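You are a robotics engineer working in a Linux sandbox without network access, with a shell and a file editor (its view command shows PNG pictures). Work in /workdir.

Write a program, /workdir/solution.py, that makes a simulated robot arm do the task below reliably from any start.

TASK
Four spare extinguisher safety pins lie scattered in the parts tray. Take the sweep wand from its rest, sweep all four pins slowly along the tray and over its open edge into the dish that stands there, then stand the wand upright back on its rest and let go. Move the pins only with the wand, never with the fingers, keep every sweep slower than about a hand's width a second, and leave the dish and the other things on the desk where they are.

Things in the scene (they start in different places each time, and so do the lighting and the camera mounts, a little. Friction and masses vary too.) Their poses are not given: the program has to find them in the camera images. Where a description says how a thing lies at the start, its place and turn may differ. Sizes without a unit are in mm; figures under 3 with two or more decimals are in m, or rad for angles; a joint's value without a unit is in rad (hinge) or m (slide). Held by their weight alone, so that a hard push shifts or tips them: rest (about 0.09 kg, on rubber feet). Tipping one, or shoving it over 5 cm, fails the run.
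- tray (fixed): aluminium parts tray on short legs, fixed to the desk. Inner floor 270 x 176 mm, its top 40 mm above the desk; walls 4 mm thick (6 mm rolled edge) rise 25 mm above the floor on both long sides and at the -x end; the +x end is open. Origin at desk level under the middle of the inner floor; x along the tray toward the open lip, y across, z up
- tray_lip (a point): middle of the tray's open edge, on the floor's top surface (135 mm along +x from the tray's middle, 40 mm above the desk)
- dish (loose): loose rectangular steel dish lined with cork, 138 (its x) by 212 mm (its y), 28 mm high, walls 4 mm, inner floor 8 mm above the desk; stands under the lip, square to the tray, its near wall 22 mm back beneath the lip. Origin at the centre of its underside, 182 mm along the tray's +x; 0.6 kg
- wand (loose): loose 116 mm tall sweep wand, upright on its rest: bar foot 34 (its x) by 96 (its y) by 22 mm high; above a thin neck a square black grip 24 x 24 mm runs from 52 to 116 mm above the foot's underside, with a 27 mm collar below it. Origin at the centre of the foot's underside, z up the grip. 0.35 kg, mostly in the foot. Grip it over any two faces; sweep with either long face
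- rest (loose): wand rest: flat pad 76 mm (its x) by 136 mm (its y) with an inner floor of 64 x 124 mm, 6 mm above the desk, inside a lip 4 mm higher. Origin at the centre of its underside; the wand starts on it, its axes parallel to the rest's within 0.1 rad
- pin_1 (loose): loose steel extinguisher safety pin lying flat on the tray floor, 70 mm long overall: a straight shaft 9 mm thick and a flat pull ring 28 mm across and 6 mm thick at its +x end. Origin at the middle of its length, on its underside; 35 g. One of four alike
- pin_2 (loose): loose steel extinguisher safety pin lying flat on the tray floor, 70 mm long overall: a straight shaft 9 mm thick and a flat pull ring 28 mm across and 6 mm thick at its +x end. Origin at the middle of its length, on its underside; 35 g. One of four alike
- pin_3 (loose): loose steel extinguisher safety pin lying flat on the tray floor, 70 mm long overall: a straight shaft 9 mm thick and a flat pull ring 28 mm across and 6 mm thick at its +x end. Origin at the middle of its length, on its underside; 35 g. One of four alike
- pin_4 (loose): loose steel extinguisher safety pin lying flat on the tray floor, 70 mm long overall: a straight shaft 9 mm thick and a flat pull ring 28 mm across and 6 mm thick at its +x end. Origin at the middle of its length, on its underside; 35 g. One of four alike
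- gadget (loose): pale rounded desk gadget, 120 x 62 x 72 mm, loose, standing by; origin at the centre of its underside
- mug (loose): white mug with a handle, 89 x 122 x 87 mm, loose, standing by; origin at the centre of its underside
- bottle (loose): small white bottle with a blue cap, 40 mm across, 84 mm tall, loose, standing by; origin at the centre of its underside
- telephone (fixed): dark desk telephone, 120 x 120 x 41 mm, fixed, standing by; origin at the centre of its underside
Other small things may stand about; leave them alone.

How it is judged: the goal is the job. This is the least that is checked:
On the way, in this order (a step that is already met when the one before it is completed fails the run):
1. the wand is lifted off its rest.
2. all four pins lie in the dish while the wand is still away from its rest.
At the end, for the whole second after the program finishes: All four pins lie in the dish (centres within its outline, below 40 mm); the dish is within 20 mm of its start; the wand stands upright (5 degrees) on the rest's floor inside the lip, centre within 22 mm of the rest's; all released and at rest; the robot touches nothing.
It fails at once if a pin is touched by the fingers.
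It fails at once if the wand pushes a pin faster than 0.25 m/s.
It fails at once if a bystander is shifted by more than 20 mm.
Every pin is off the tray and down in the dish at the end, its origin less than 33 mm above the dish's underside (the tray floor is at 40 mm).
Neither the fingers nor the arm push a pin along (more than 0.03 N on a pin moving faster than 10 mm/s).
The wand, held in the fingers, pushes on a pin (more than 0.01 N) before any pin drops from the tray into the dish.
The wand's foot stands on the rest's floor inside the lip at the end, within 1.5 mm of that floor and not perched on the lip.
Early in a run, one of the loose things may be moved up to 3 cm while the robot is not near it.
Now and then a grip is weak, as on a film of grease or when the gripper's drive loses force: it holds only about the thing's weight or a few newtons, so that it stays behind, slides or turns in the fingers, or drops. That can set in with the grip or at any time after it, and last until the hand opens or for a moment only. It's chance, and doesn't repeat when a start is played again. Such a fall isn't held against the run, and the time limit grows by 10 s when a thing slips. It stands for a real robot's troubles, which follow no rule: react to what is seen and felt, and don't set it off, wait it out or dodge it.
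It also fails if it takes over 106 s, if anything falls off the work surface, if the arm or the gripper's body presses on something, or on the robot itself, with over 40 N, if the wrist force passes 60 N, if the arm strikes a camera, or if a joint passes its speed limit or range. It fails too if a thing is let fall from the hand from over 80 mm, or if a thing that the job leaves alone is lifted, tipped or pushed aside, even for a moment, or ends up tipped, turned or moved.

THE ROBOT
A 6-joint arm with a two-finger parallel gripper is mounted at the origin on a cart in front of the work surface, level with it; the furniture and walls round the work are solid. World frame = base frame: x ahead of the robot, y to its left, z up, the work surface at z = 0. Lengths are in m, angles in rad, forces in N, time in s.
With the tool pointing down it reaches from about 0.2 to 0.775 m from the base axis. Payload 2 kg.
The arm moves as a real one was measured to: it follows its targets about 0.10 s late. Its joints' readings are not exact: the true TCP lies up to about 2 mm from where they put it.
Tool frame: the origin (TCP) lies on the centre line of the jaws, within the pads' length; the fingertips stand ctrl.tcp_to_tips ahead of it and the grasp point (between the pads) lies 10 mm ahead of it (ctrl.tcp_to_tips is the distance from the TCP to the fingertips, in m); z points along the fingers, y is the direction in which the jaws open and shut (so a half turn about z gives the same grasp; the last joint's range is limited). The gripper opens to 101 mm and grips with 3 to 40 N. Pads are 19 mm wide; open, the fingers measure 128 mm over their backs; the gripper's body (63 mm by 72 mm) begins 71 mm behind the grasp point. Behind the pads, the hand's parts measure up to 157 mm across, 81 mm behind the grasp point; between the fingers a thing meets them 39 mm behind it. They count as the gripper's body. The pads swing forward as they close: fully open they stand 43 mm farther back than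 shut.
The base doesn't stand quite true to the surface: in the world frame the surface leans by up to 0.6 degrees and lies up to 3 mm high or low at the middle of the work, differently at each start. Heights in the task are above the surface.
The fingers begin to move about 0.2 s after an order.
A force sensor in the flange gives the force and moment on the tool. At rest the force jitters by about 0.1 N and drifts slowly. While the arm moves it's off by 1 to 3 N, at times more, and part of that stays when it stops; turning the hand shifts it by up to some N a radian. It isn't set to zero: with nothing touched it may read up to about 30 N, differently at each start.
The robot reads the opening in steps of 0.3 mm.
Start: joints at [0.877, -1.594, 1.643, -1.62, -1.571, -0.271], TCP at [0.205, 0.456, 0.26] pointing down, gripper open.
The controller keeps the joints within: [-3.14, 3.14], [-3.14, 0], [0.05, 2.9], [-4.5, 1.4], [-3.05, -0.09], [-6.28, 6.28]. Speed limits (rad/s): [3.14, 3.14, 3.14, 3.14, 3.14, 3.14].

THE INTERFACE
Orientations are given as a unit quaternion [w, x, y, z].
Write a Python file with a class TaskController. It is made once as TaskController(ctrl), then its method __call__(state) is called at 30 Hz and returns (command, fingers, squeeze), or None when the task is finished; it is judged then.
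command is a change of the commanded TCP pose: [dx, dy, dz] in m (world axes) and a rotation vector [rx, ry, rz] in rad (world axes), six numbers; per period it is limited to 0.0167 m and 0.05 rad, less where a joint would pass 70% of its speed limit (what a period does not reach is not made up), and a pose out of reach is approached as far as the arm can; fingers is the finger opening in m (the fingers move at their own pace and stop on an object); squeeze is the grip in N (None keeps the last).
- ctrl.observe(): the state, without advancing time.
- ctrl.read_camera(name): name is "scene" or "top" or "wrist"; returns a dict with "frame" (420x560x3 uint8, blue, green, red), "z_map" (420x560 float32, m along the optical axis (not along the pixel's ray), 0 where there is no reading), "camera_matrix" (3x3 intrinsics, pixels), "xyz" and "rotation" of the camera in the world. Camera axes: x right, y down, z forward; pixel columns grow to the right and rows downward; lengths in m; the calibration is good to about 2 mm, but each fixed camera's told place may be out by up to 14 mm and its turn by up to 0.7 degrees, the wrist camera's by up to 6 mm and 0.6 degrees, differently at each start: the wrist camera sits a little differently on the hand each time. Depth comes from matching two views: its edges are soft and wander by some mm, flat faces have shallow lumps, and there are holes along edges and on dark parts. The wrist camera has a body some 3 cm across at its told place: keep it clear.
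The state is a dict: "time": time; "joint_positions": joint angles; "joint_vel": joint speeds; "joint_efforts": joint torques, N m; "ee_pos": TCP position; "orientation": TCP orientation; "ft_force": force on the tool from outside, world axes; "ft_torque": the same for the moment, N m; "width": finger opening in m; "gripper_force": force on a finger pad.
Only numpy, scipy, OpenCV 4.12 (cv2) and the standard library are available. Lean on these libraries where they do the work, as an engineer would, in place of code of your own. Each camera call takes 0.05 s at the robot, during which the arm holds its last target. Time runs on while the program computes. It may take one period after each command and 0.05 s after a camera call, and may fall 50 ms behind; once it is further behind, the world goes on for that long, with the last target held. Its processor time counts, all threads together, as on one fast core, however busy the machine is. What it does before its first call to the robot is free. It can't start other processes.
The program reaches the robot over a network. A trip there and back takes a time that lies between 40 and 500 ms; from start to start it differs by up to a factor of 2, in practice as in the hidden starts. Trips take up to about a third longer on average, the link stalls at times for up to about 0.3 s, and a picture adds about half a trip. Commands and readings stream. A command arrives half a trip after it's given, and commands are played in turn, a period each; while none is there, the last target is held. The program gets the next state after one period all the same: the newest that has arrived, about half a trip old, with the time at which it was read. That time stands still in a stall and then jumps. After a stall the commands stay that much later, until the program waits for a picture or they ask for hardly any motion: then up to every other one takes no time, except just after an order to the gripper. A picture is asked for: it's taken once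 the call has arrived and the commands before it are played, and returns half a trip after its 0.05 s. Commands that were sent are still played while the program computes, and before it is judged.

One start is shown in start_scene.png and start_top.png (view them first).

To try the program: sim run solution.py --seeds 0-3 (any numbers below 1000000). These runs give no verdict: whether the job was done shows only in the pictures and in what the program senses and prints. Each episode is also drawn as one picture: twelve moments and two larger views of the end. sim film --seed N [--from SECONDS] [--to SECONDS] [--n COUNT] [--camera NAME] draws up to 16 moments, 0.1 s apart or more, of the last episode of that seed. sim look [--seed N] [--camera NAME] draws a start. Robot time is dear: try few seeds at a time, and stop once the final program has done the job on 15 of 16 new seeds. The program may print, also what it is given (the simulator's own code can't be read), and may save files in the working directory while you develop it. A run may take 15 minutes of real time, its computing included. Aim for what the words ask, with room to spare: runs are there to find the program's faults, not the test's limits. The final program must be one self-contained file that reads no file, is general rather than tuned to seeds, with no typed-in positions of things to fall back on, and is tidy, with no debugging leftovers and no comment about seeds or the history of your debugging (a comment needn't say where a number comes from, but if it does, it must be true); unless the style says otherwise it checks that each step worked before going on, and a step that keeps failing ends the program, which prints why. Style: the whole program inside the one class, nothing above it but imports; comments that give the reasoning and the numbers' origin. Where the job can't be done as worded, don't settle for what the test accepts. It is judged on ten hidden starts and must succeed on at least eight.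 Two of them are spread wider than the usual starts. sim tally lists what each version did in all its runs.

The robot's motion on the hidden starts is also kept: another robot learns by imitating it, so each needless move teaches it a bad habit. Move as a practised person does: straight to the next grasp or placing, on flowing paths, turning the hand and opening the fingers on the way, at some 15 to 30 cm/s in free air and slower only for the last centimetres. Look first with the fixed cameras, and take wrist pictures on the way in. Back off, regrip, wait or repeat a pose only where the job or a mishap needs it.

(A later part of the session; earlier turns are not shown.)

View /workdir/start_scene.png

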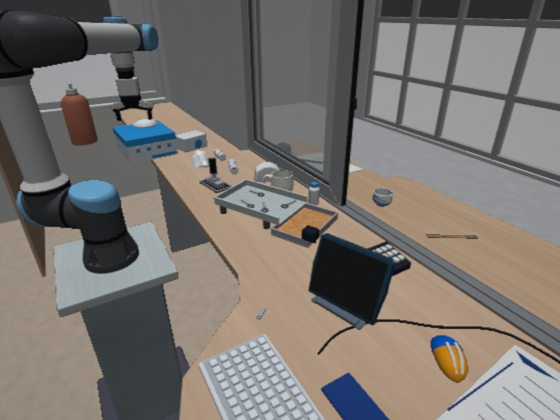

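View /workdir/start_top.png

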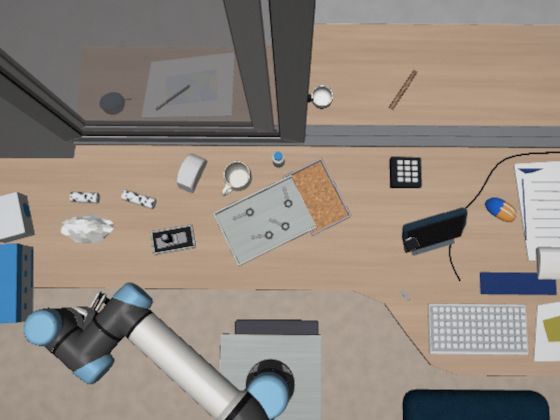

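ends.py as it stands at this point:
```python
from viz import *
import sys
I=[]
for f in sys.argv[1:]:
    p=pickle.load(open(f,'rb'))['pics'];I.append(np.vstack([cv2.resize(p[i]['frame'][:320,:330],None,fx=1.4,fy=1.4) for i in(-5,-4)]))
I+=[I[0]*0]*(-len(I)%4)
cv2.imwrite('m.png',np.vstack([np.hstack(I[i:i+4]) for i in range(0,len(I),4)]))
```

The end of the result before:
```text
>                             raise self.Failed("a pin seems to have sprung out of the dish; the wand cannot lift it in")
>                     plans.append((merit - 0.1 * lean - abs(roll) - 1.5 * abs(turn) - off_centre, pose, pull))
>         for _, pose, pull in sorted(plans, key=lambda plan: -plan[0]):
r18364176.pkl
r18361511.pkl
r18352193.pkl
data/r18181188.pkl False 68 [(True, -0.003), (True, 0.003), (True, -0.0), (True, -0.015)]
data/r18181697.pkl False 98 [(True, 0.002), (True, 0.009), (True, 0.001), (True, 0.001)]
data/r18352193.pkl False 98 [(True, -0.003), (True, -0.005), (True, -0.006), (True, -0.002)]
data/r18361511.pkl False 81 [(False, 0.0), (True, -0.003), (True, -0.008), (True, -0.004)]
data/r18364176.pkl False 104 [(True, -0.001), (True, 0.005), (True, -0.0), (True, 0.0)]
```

```bash
cd /workdir && md5sum solution.py && sim run solution.py --seeds 200-203 2>&1 | tee f1.log
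```

```text
1f7d57df6252dfb4cb826494adc2f562  solution.py
seed 200: ran (37.06 s, 1.23 s of it while the program computed)
  peaks (forces smoothed over 0.04 s; joint_speed as a share of its limit): {'wrist_N': 5.16, 'joint_speed': 0.44}
  printed:
    Done: the pins are in the dish and the wand stands on its rest.
seed 201: ran (35.85 s, 1.7 s of it while the program computed)
  peaks (forces smoothed over 0.04 s; joint_speed as a share of its limit): {'wrist_N': 4.12, 'joint_speed': 0.43}
  printed:
    Mishap: the wand has slipped from the fingers; looking for it.
    Done: the pins are in the dish and the wand stands on its rest.
seed 202: ran (36.76 s, 1.66 s of it while the program computed)
  peaks (forces smoothed over 0.04 s; joint_speed as a share of its limit): {'wrist_N': 4.65, 'joint_speed': 0.47}
  printed:
    Done: the pins are in the dish and the wand stands on its rest.
seed 203: ran (31.87 s, 1.32 s of it while the program computed)
  peaks (forces smoothed over 0.04 s; joint_speed as a share of its limit): {'wrist_N': 5.21, 'joint_speed': 0.47}
  printed:
    Done: the pins are in the dish and the wand stands on its rest.
seed 200 drawn, picture: /workdir/pics/film_42_200.png
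seed 201 drawn, picture: /workdir/pics/film_42_201.png
seed 202 drawn, picture: /workdir/pics/film_42_202.png
seed 203 drawn, picture: /workdir/pics/film_42_203.png
4 run
```

View /workdir/pics/film_42_201.png

```bash
cd /workdir && cat > ends.py <<'E'
import sys,cv2,glob,numpy as np
r=[cv2.imread(sorted(glob.glob(f'pics/film_*_{s}.png'))[-1])[675:] for s in sys.argv[1:]]
cv2.imwrite('m.png',np.vstack(r)); print(np.vstack(r).shape)
E
python3 ends.py 200 202 203
```

View /workdir/m.png

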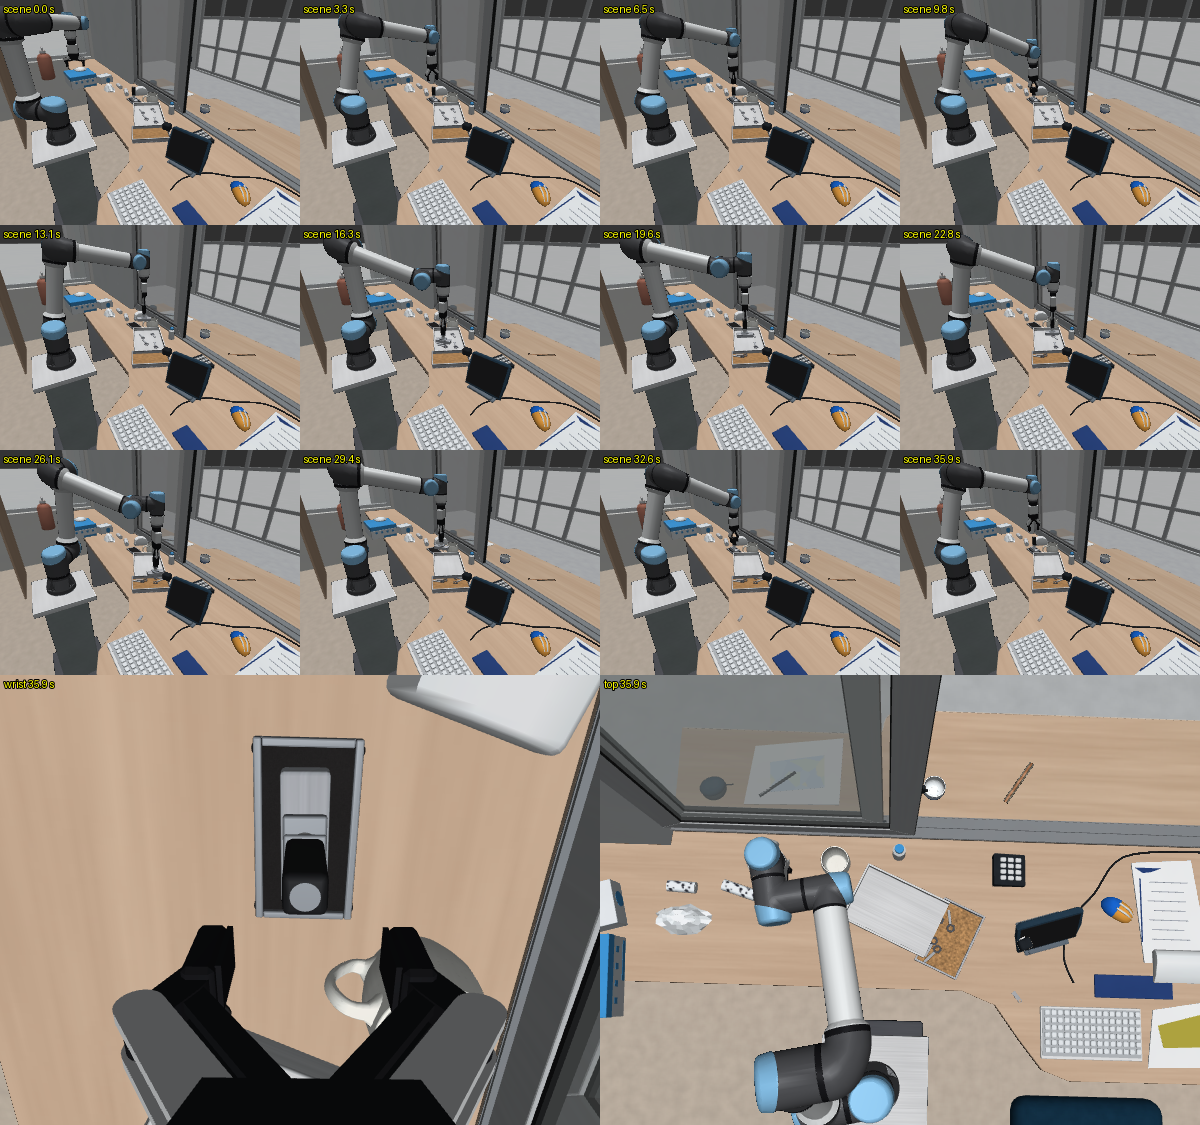

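```text
(1350, 1200, 3)
```

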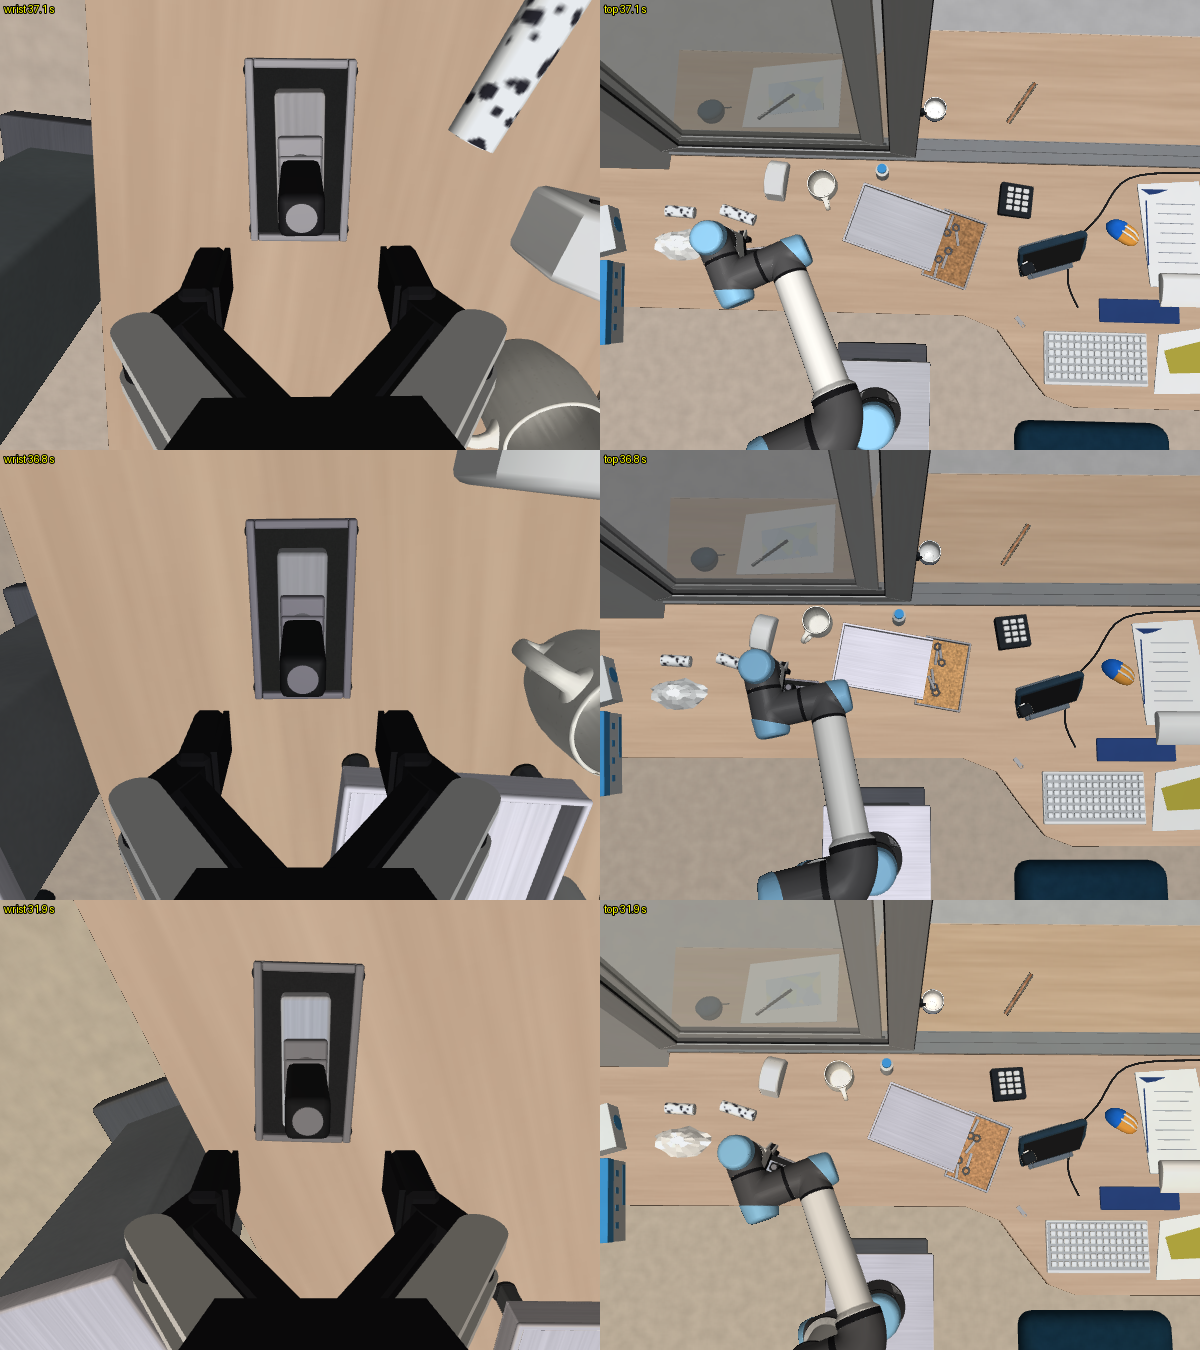

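```bash
cd /workdir && sim run solution.py --seeds 204-209 2>&1 | tee f2.log
```

```text
seed 204: ran (35.22 s, 2.12 s of it while the program computed)
  peaks (forces smoothed over 0.04 s; joint_speed as a share of its limit): {'wrist_N': 4.81, 'joint_speed': 0.49}
  printed:
    Done: the pins are in the dish and the wand stands on its rest.
seed 205: ran (31.87 s, 1.44 s of it while the program computed)
  peaks (forces smoothed over 0.04 s; joint_speed as a share of its limit): {'wrist_N': 4.66, 'joint_speed': 0.45}
  printed:
    Done: the pins are in the dish and the wand stands on its rest.
seed 206: ran (32.62 s, 1.23 s of it while the program computed)
  peaks (forces smoothed over 0.04 s; joint_speed as a share of its limit): {'wrist_N': 5.21, 'joint_speed': 0.45}
  printed:
    Done: the pins are in the dish and the wand stands on its rest.
seed 207: ran (32.8 s, 1.53 s of it while the program computed)
  peaks (forces smoothed over 0.04 s; joint_speed as a share of its limit): {'wrist_N': 4.19, 'joint_speed': 0.5}
  printed:
    Done: the pins are in the dish and the wand stands on its rest.
seed 208: ran (31.07 s, 1.18 s of it while the program computed)
  peaks (forces smoothed over 0.04 s; joint_speed as a share of its limit): {'wrist_N': 5.3, 'joint_speed': 0.46}
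  printed:
    Done: the pins are in the dish and the wand stands on its rest.
seed 209: ran (37.99 s, 2.25 s of it while the program computed)
  peaks (forces smoothed over 0.04 s; joint_speed as a share of its limit): {'wrist_N': 5.0, 'joint_speed': 0.38}
  printed:
    Done: the pins are in the dish and the wand stands on its rest.
seed 204 drawn, picture: /workdir/pics/film_48_204.png
seed 205 drawn, picture: /workdir/pics/film_48_205.png
seed 206 drawn, picture: /workdir/pics/film_48_206.png
seed 207 drawn, picture: /workdir/pics/film_48_207.png
seed 208 drawn, picture: /workdir/pics/film_48_208.png
seed 209 drawn, picture: /workdir/pics/film_48_209.png
6 run
```

```bash
cd /workdir && cat > zoom.py <<'E'
import sys,cv2,glob,numpy as np
t=[]
for s in sys.argv[1:]:
    im=cv2.imread(sorted(glob.glob(f'pics/film_*_{s}.png'))[-1])[675:,600:]
    h=cv2.cvtColor(im,cv2.COLOR_BGR2HSV); m=((h[...,1]>120)&(h[...,0]>8)&(h[...,0]<22)).astype(np.float32); m[:150]=0;m[330:]=0;m[:,:250]=0;m[:,450:]=0
    y,x=np.unravel_index(cv2.blur(m,(41,61)).argmax(),m.shape)
    c=cv2.resize(im[y-60:y+60,x-55:x+45],None,fx=3.5,fy=3.5,interpolation=cv2.INTER_CUBIC); cv2.putText(c,s,(5,20),0,.7,(0,0,255),2); t.append(c)
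while len(t)%5: t.append(t[0]*0)
cv2.imwrite('z.png',np.vstack([np.hstack(t[i:i+5]) for i in range(0,len(t),5)]))
E
python3 zoom.py $(seq 200 209); python3 ends.py $(seq 204 209); python3 -c "
import cv2,numpy as np
m=cv2.imread('m.png');m=np.hstack([m[:1350],m[1350:]]);cv2.imwrite('m.png',cv2.resize(m,None,fx=.8,fy=.8,interpolation=cv2.INTER_AREA))"
```

View /workdir/z.png

View /workdir/m.png

```text
(2700, 1200, 3)
```

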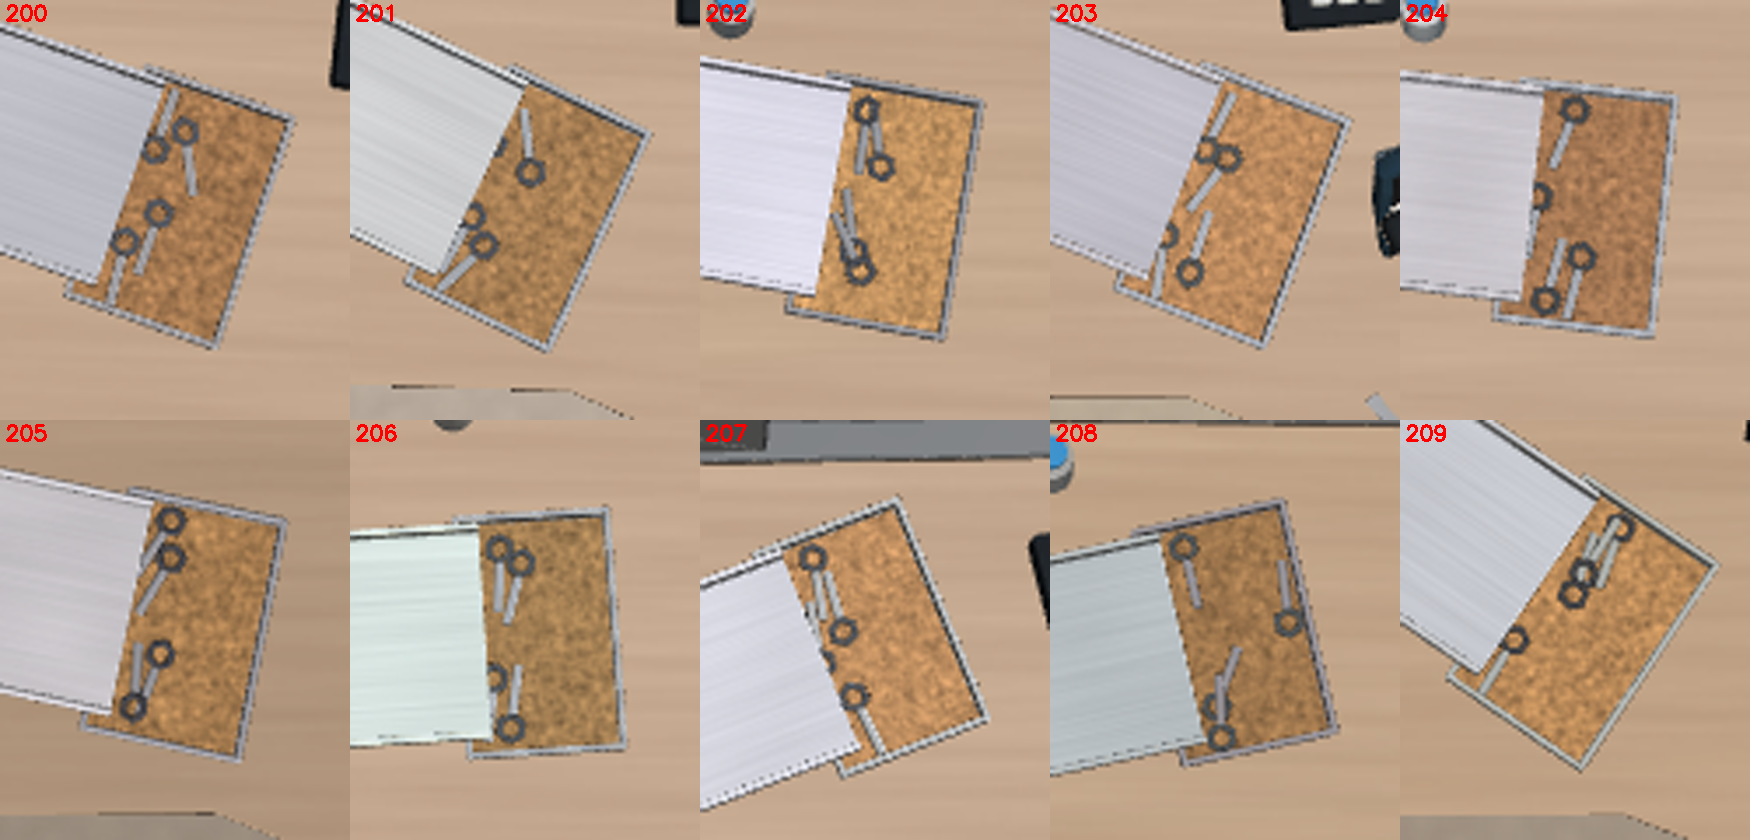

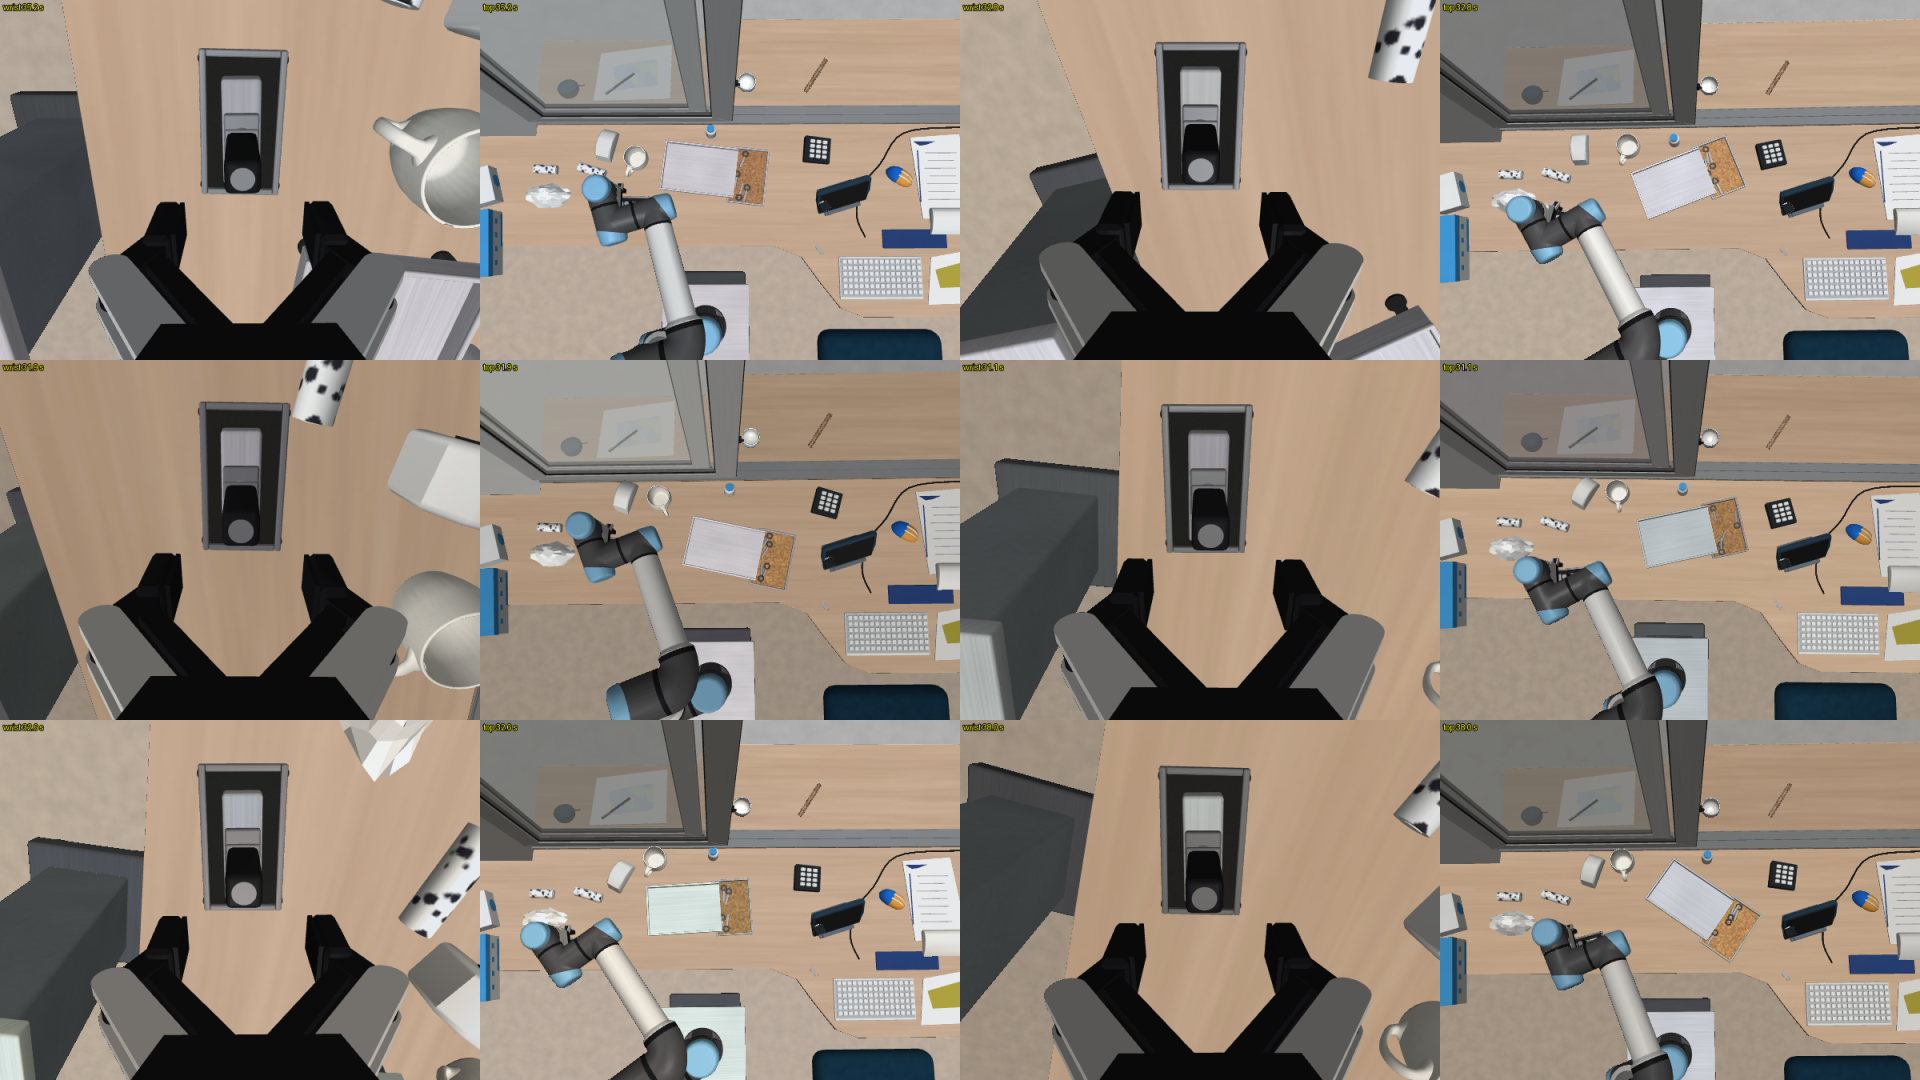

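```bash
cd /workdir && sim run solution.py --seeds 210-215 2>&1 | tee f3.log; python3 zoom.py $(seq 210 215); python3 ends.py $(seq 210 215); python3 -c "
import cv2,numpy as np
m=cv2.imread('m.png');m=np.hstack([m[:1350],m[1350:]]);cv2.imwrite('m.png',cv2.resize(m,None,fx=.8,fy=.8,interpolation=cv2.INTER_AREA))"
```

View /workdir/z.png

View /workdir/m.png

```text
seed 210: ran (32.04 s, 1.84 s of it while the program computed)
  peaks (forces smoothed over 0.04 s; joint_speed as a share of its limit): {'wrist_N': 4.44, 'joint_speed': 0.5}
  printed:
    Done: the pins are in the dish and the wand stands on its rest.
seed 211: ran (36.94 s, 1.88 s of it while the program computed)
  peaks (forces smoothed over 0.04 s; joint_speed as a share of its limit): {'wrist_N': 4.59, 'joint_speed': 0.44}
  printed:
    Done: the pins are in the dish and the wand stands on its rest.
seed 212: ran (31.98 s, 2.31 s of it while the program computed)
  peaks (forces smoothed over 0.04 s; joint_speed as a share of its limit): {'wrist_N': 5.3, 'joint_speed': 0.5}
  printed:
    Done: the pins are in the dish and the wand stands on its rest.
seed 213: ran (32.51 s, 1.78 s of it while the program computed)
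  peaks (forces smoothed over 0.04 s; joint_speed as a share of its limit): {'wrist_N': 4.1, 'joint_speed': 0.47}
  printed:
    Done: the pins are in the dish and the wand stands on its rest.
seed 214: ran (32.37 s, 1.23 s of it while the program computed)
  peaks (forces smoothed over 0.04 s; joint_speed as a share of its limit): {'wrist_N': 4.19, 'joint_speed': 0.45}
  printed:
    Done: the pins are in the dish and the wand stands on its rest.
seed 215: ran (32.17 s, 1.16 s of it while the program computed)
  peaks (forces smoothed over 0.04 s; joint_speed as a share of its limit): {'wrist_N': 4.37, 'joint_speed': 0.46}
  printed:
    Done: the pins are in the dish and the wand stands on its rest.
seed 210 drawn, picture: /workdir/pics/film_54_210.png
seed 211 drawn, picture: /workdir/pics/film_54_211.png
seed 212 drawn, picture: /workdir/pics/film_54_212.png
seed 213 drawn, picture: /workdir/pics/film_54_213.png
seed 214 drawn, picture: /workdir/pics/film_54_214.png
seed 215 drawn, picture: /workdir/pics/film_54_215.png
6 run
(2700, 1200, 3)
```

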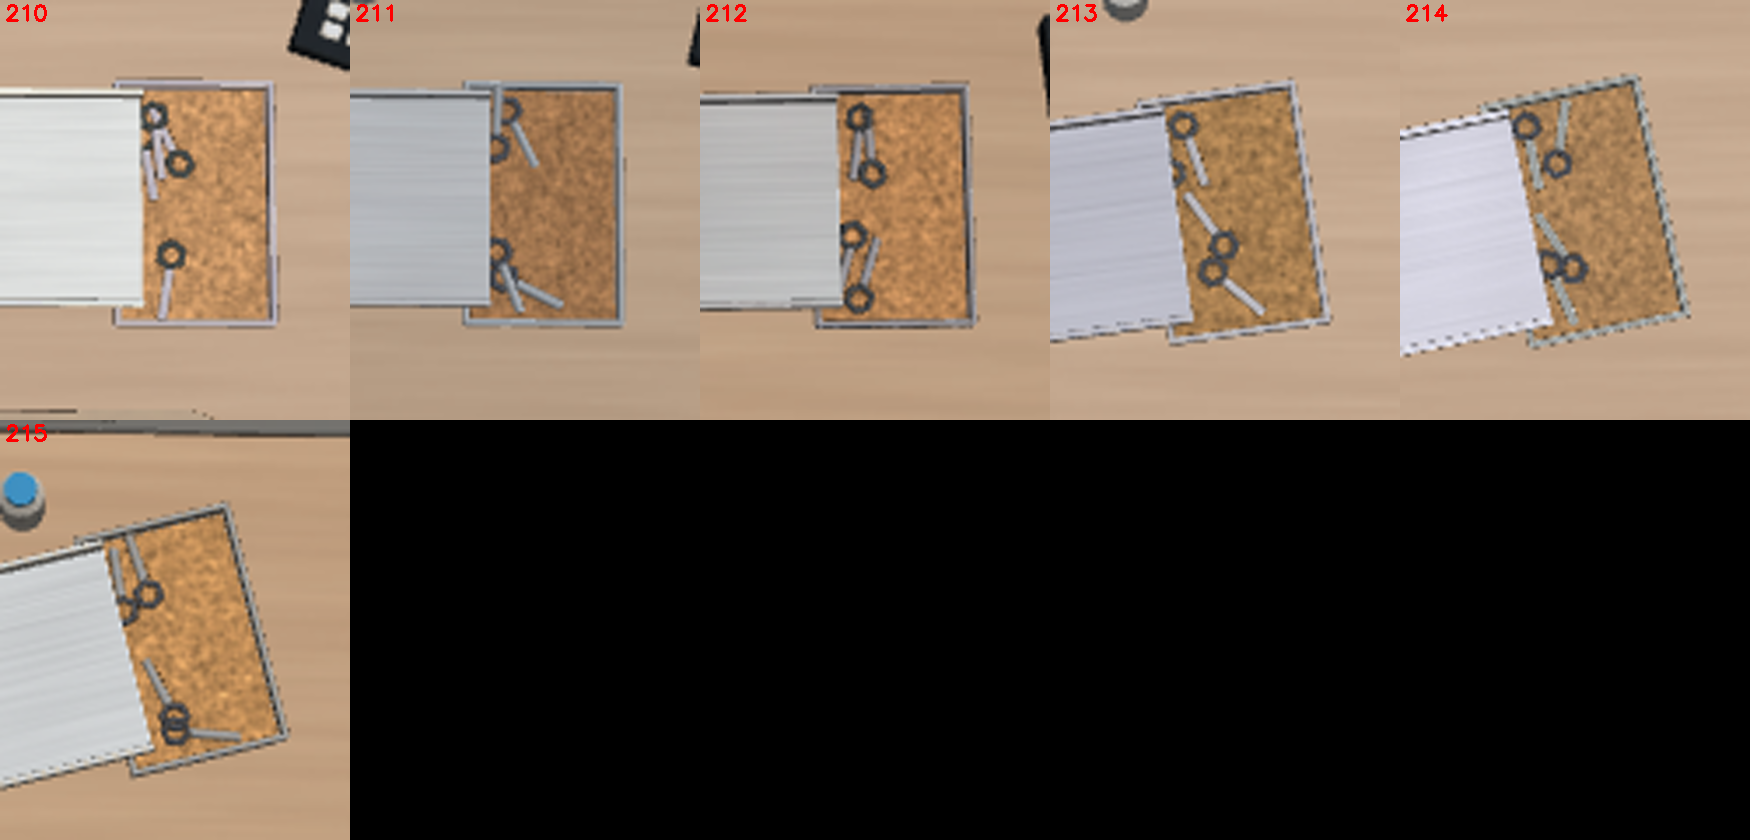

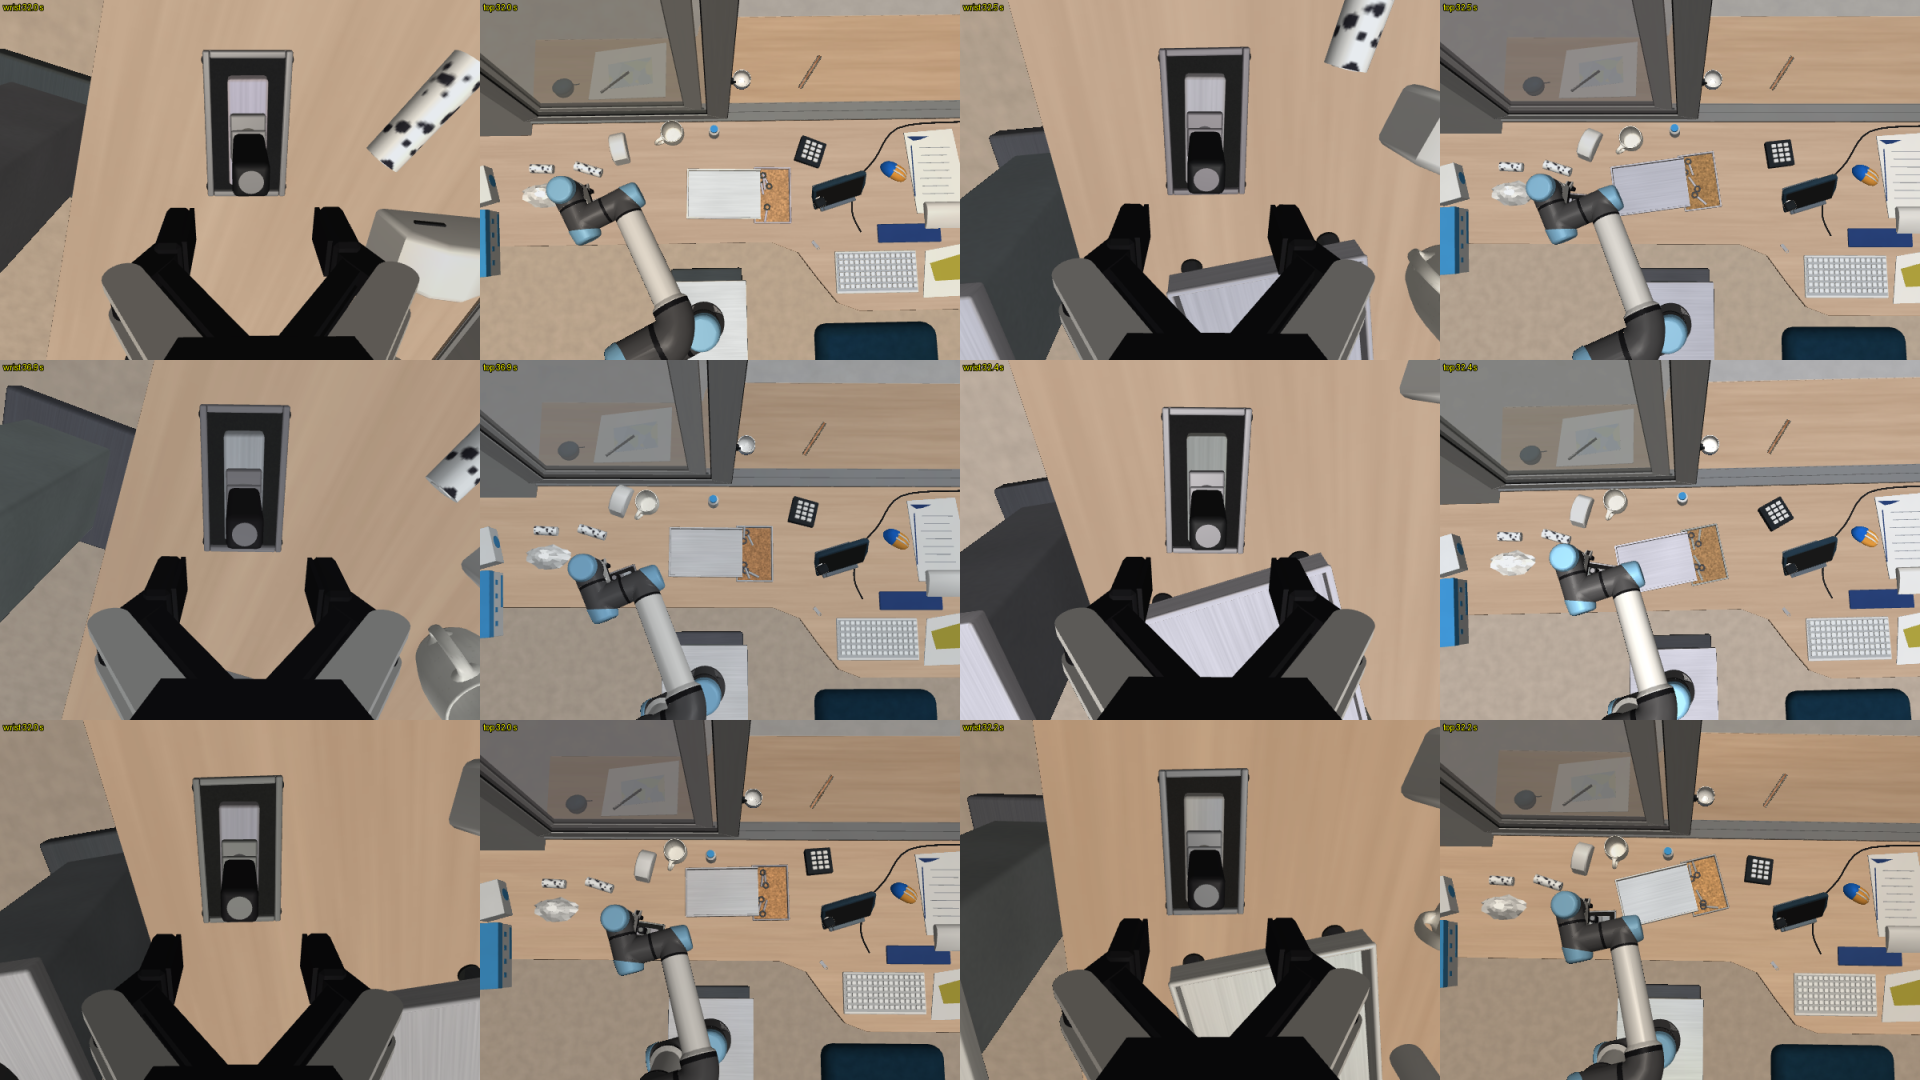

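```bash
cd /workdir && md5sum solution.py && sim tally; grep -n "open(\|pickle\|print(" solution.py
```

```text
1f7d57df6252dfb4cb826494adc2f562  solution.py
version 1, probe.py: 6 runs, on seeds 0-5; peak wrist force 0 N, highest fall 0 mm, largest shift of a thing to be left alone 0 mm
version 2, probe.py: 4 runs, on seeds 26,36-38; peak wrist force 1 N, highest fall 0 mm, largest shift of a thing to be left alone 0 mm
version 3, dev.py: 2 runs, on seeds 0-1; peak wrist force 9 N, highest fall 20 mm, largest shift of a thing to be left alone 1 mm
version 4, dev.py: 2 runs, on seeds 37-38; peak wrist force 2 N, highest fall 0 mm, largest shift of a thing to be left alone 0 mm
version 5, dev.py: 3 runs, on seeds 26,36-37; peak wrist force 14 N, highest fall 7 mm, largest shift of a thing to be left alone 0 mm
version 6, dev.py: 8 runs, on seeds 11,100-106; peak wrist force 9 N, highest fall 14 mm, largest shift of a thing to be left alone 2 mm
version 7, dev.py: 4 runs, on seeds 107-110; peak wrist force 6 N, highest fall 78 mm, largest shift of a thing to be left alone 21 mm
version 8, dev.py: 6 runs, on seeds 103,106,111-114; peak wrist force 10 N, highest fall 9 mm, largest shift of a thing to be left alone 0 mm
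version 9, dev.py: 3 runs, on seeds 115-117; peak wrist force 5 N, highest fall 78 mm, largest shift of a thing to be left alone 0 mm
version 10, solution.py as it stands: 16 runs, on seeds 200-215; peak wrist force 5 N, highest fall 7 mm, largest shift of a thing to be left alone 0 mm
88:            print(f"Stopped: {why}.")
115:                        print("Done: the pins are in the dish and the wand stands on its rest.")
117:                    print("The wand does not stand right on its rest; taking it again.")
119:                print(f"Mishap: {why}; looking for it.")
122:                print(f"Mishap: {why}; backing off to look again.")
174:                print("Mishap: the wand is slipping; setting it down for a new grip.")
```

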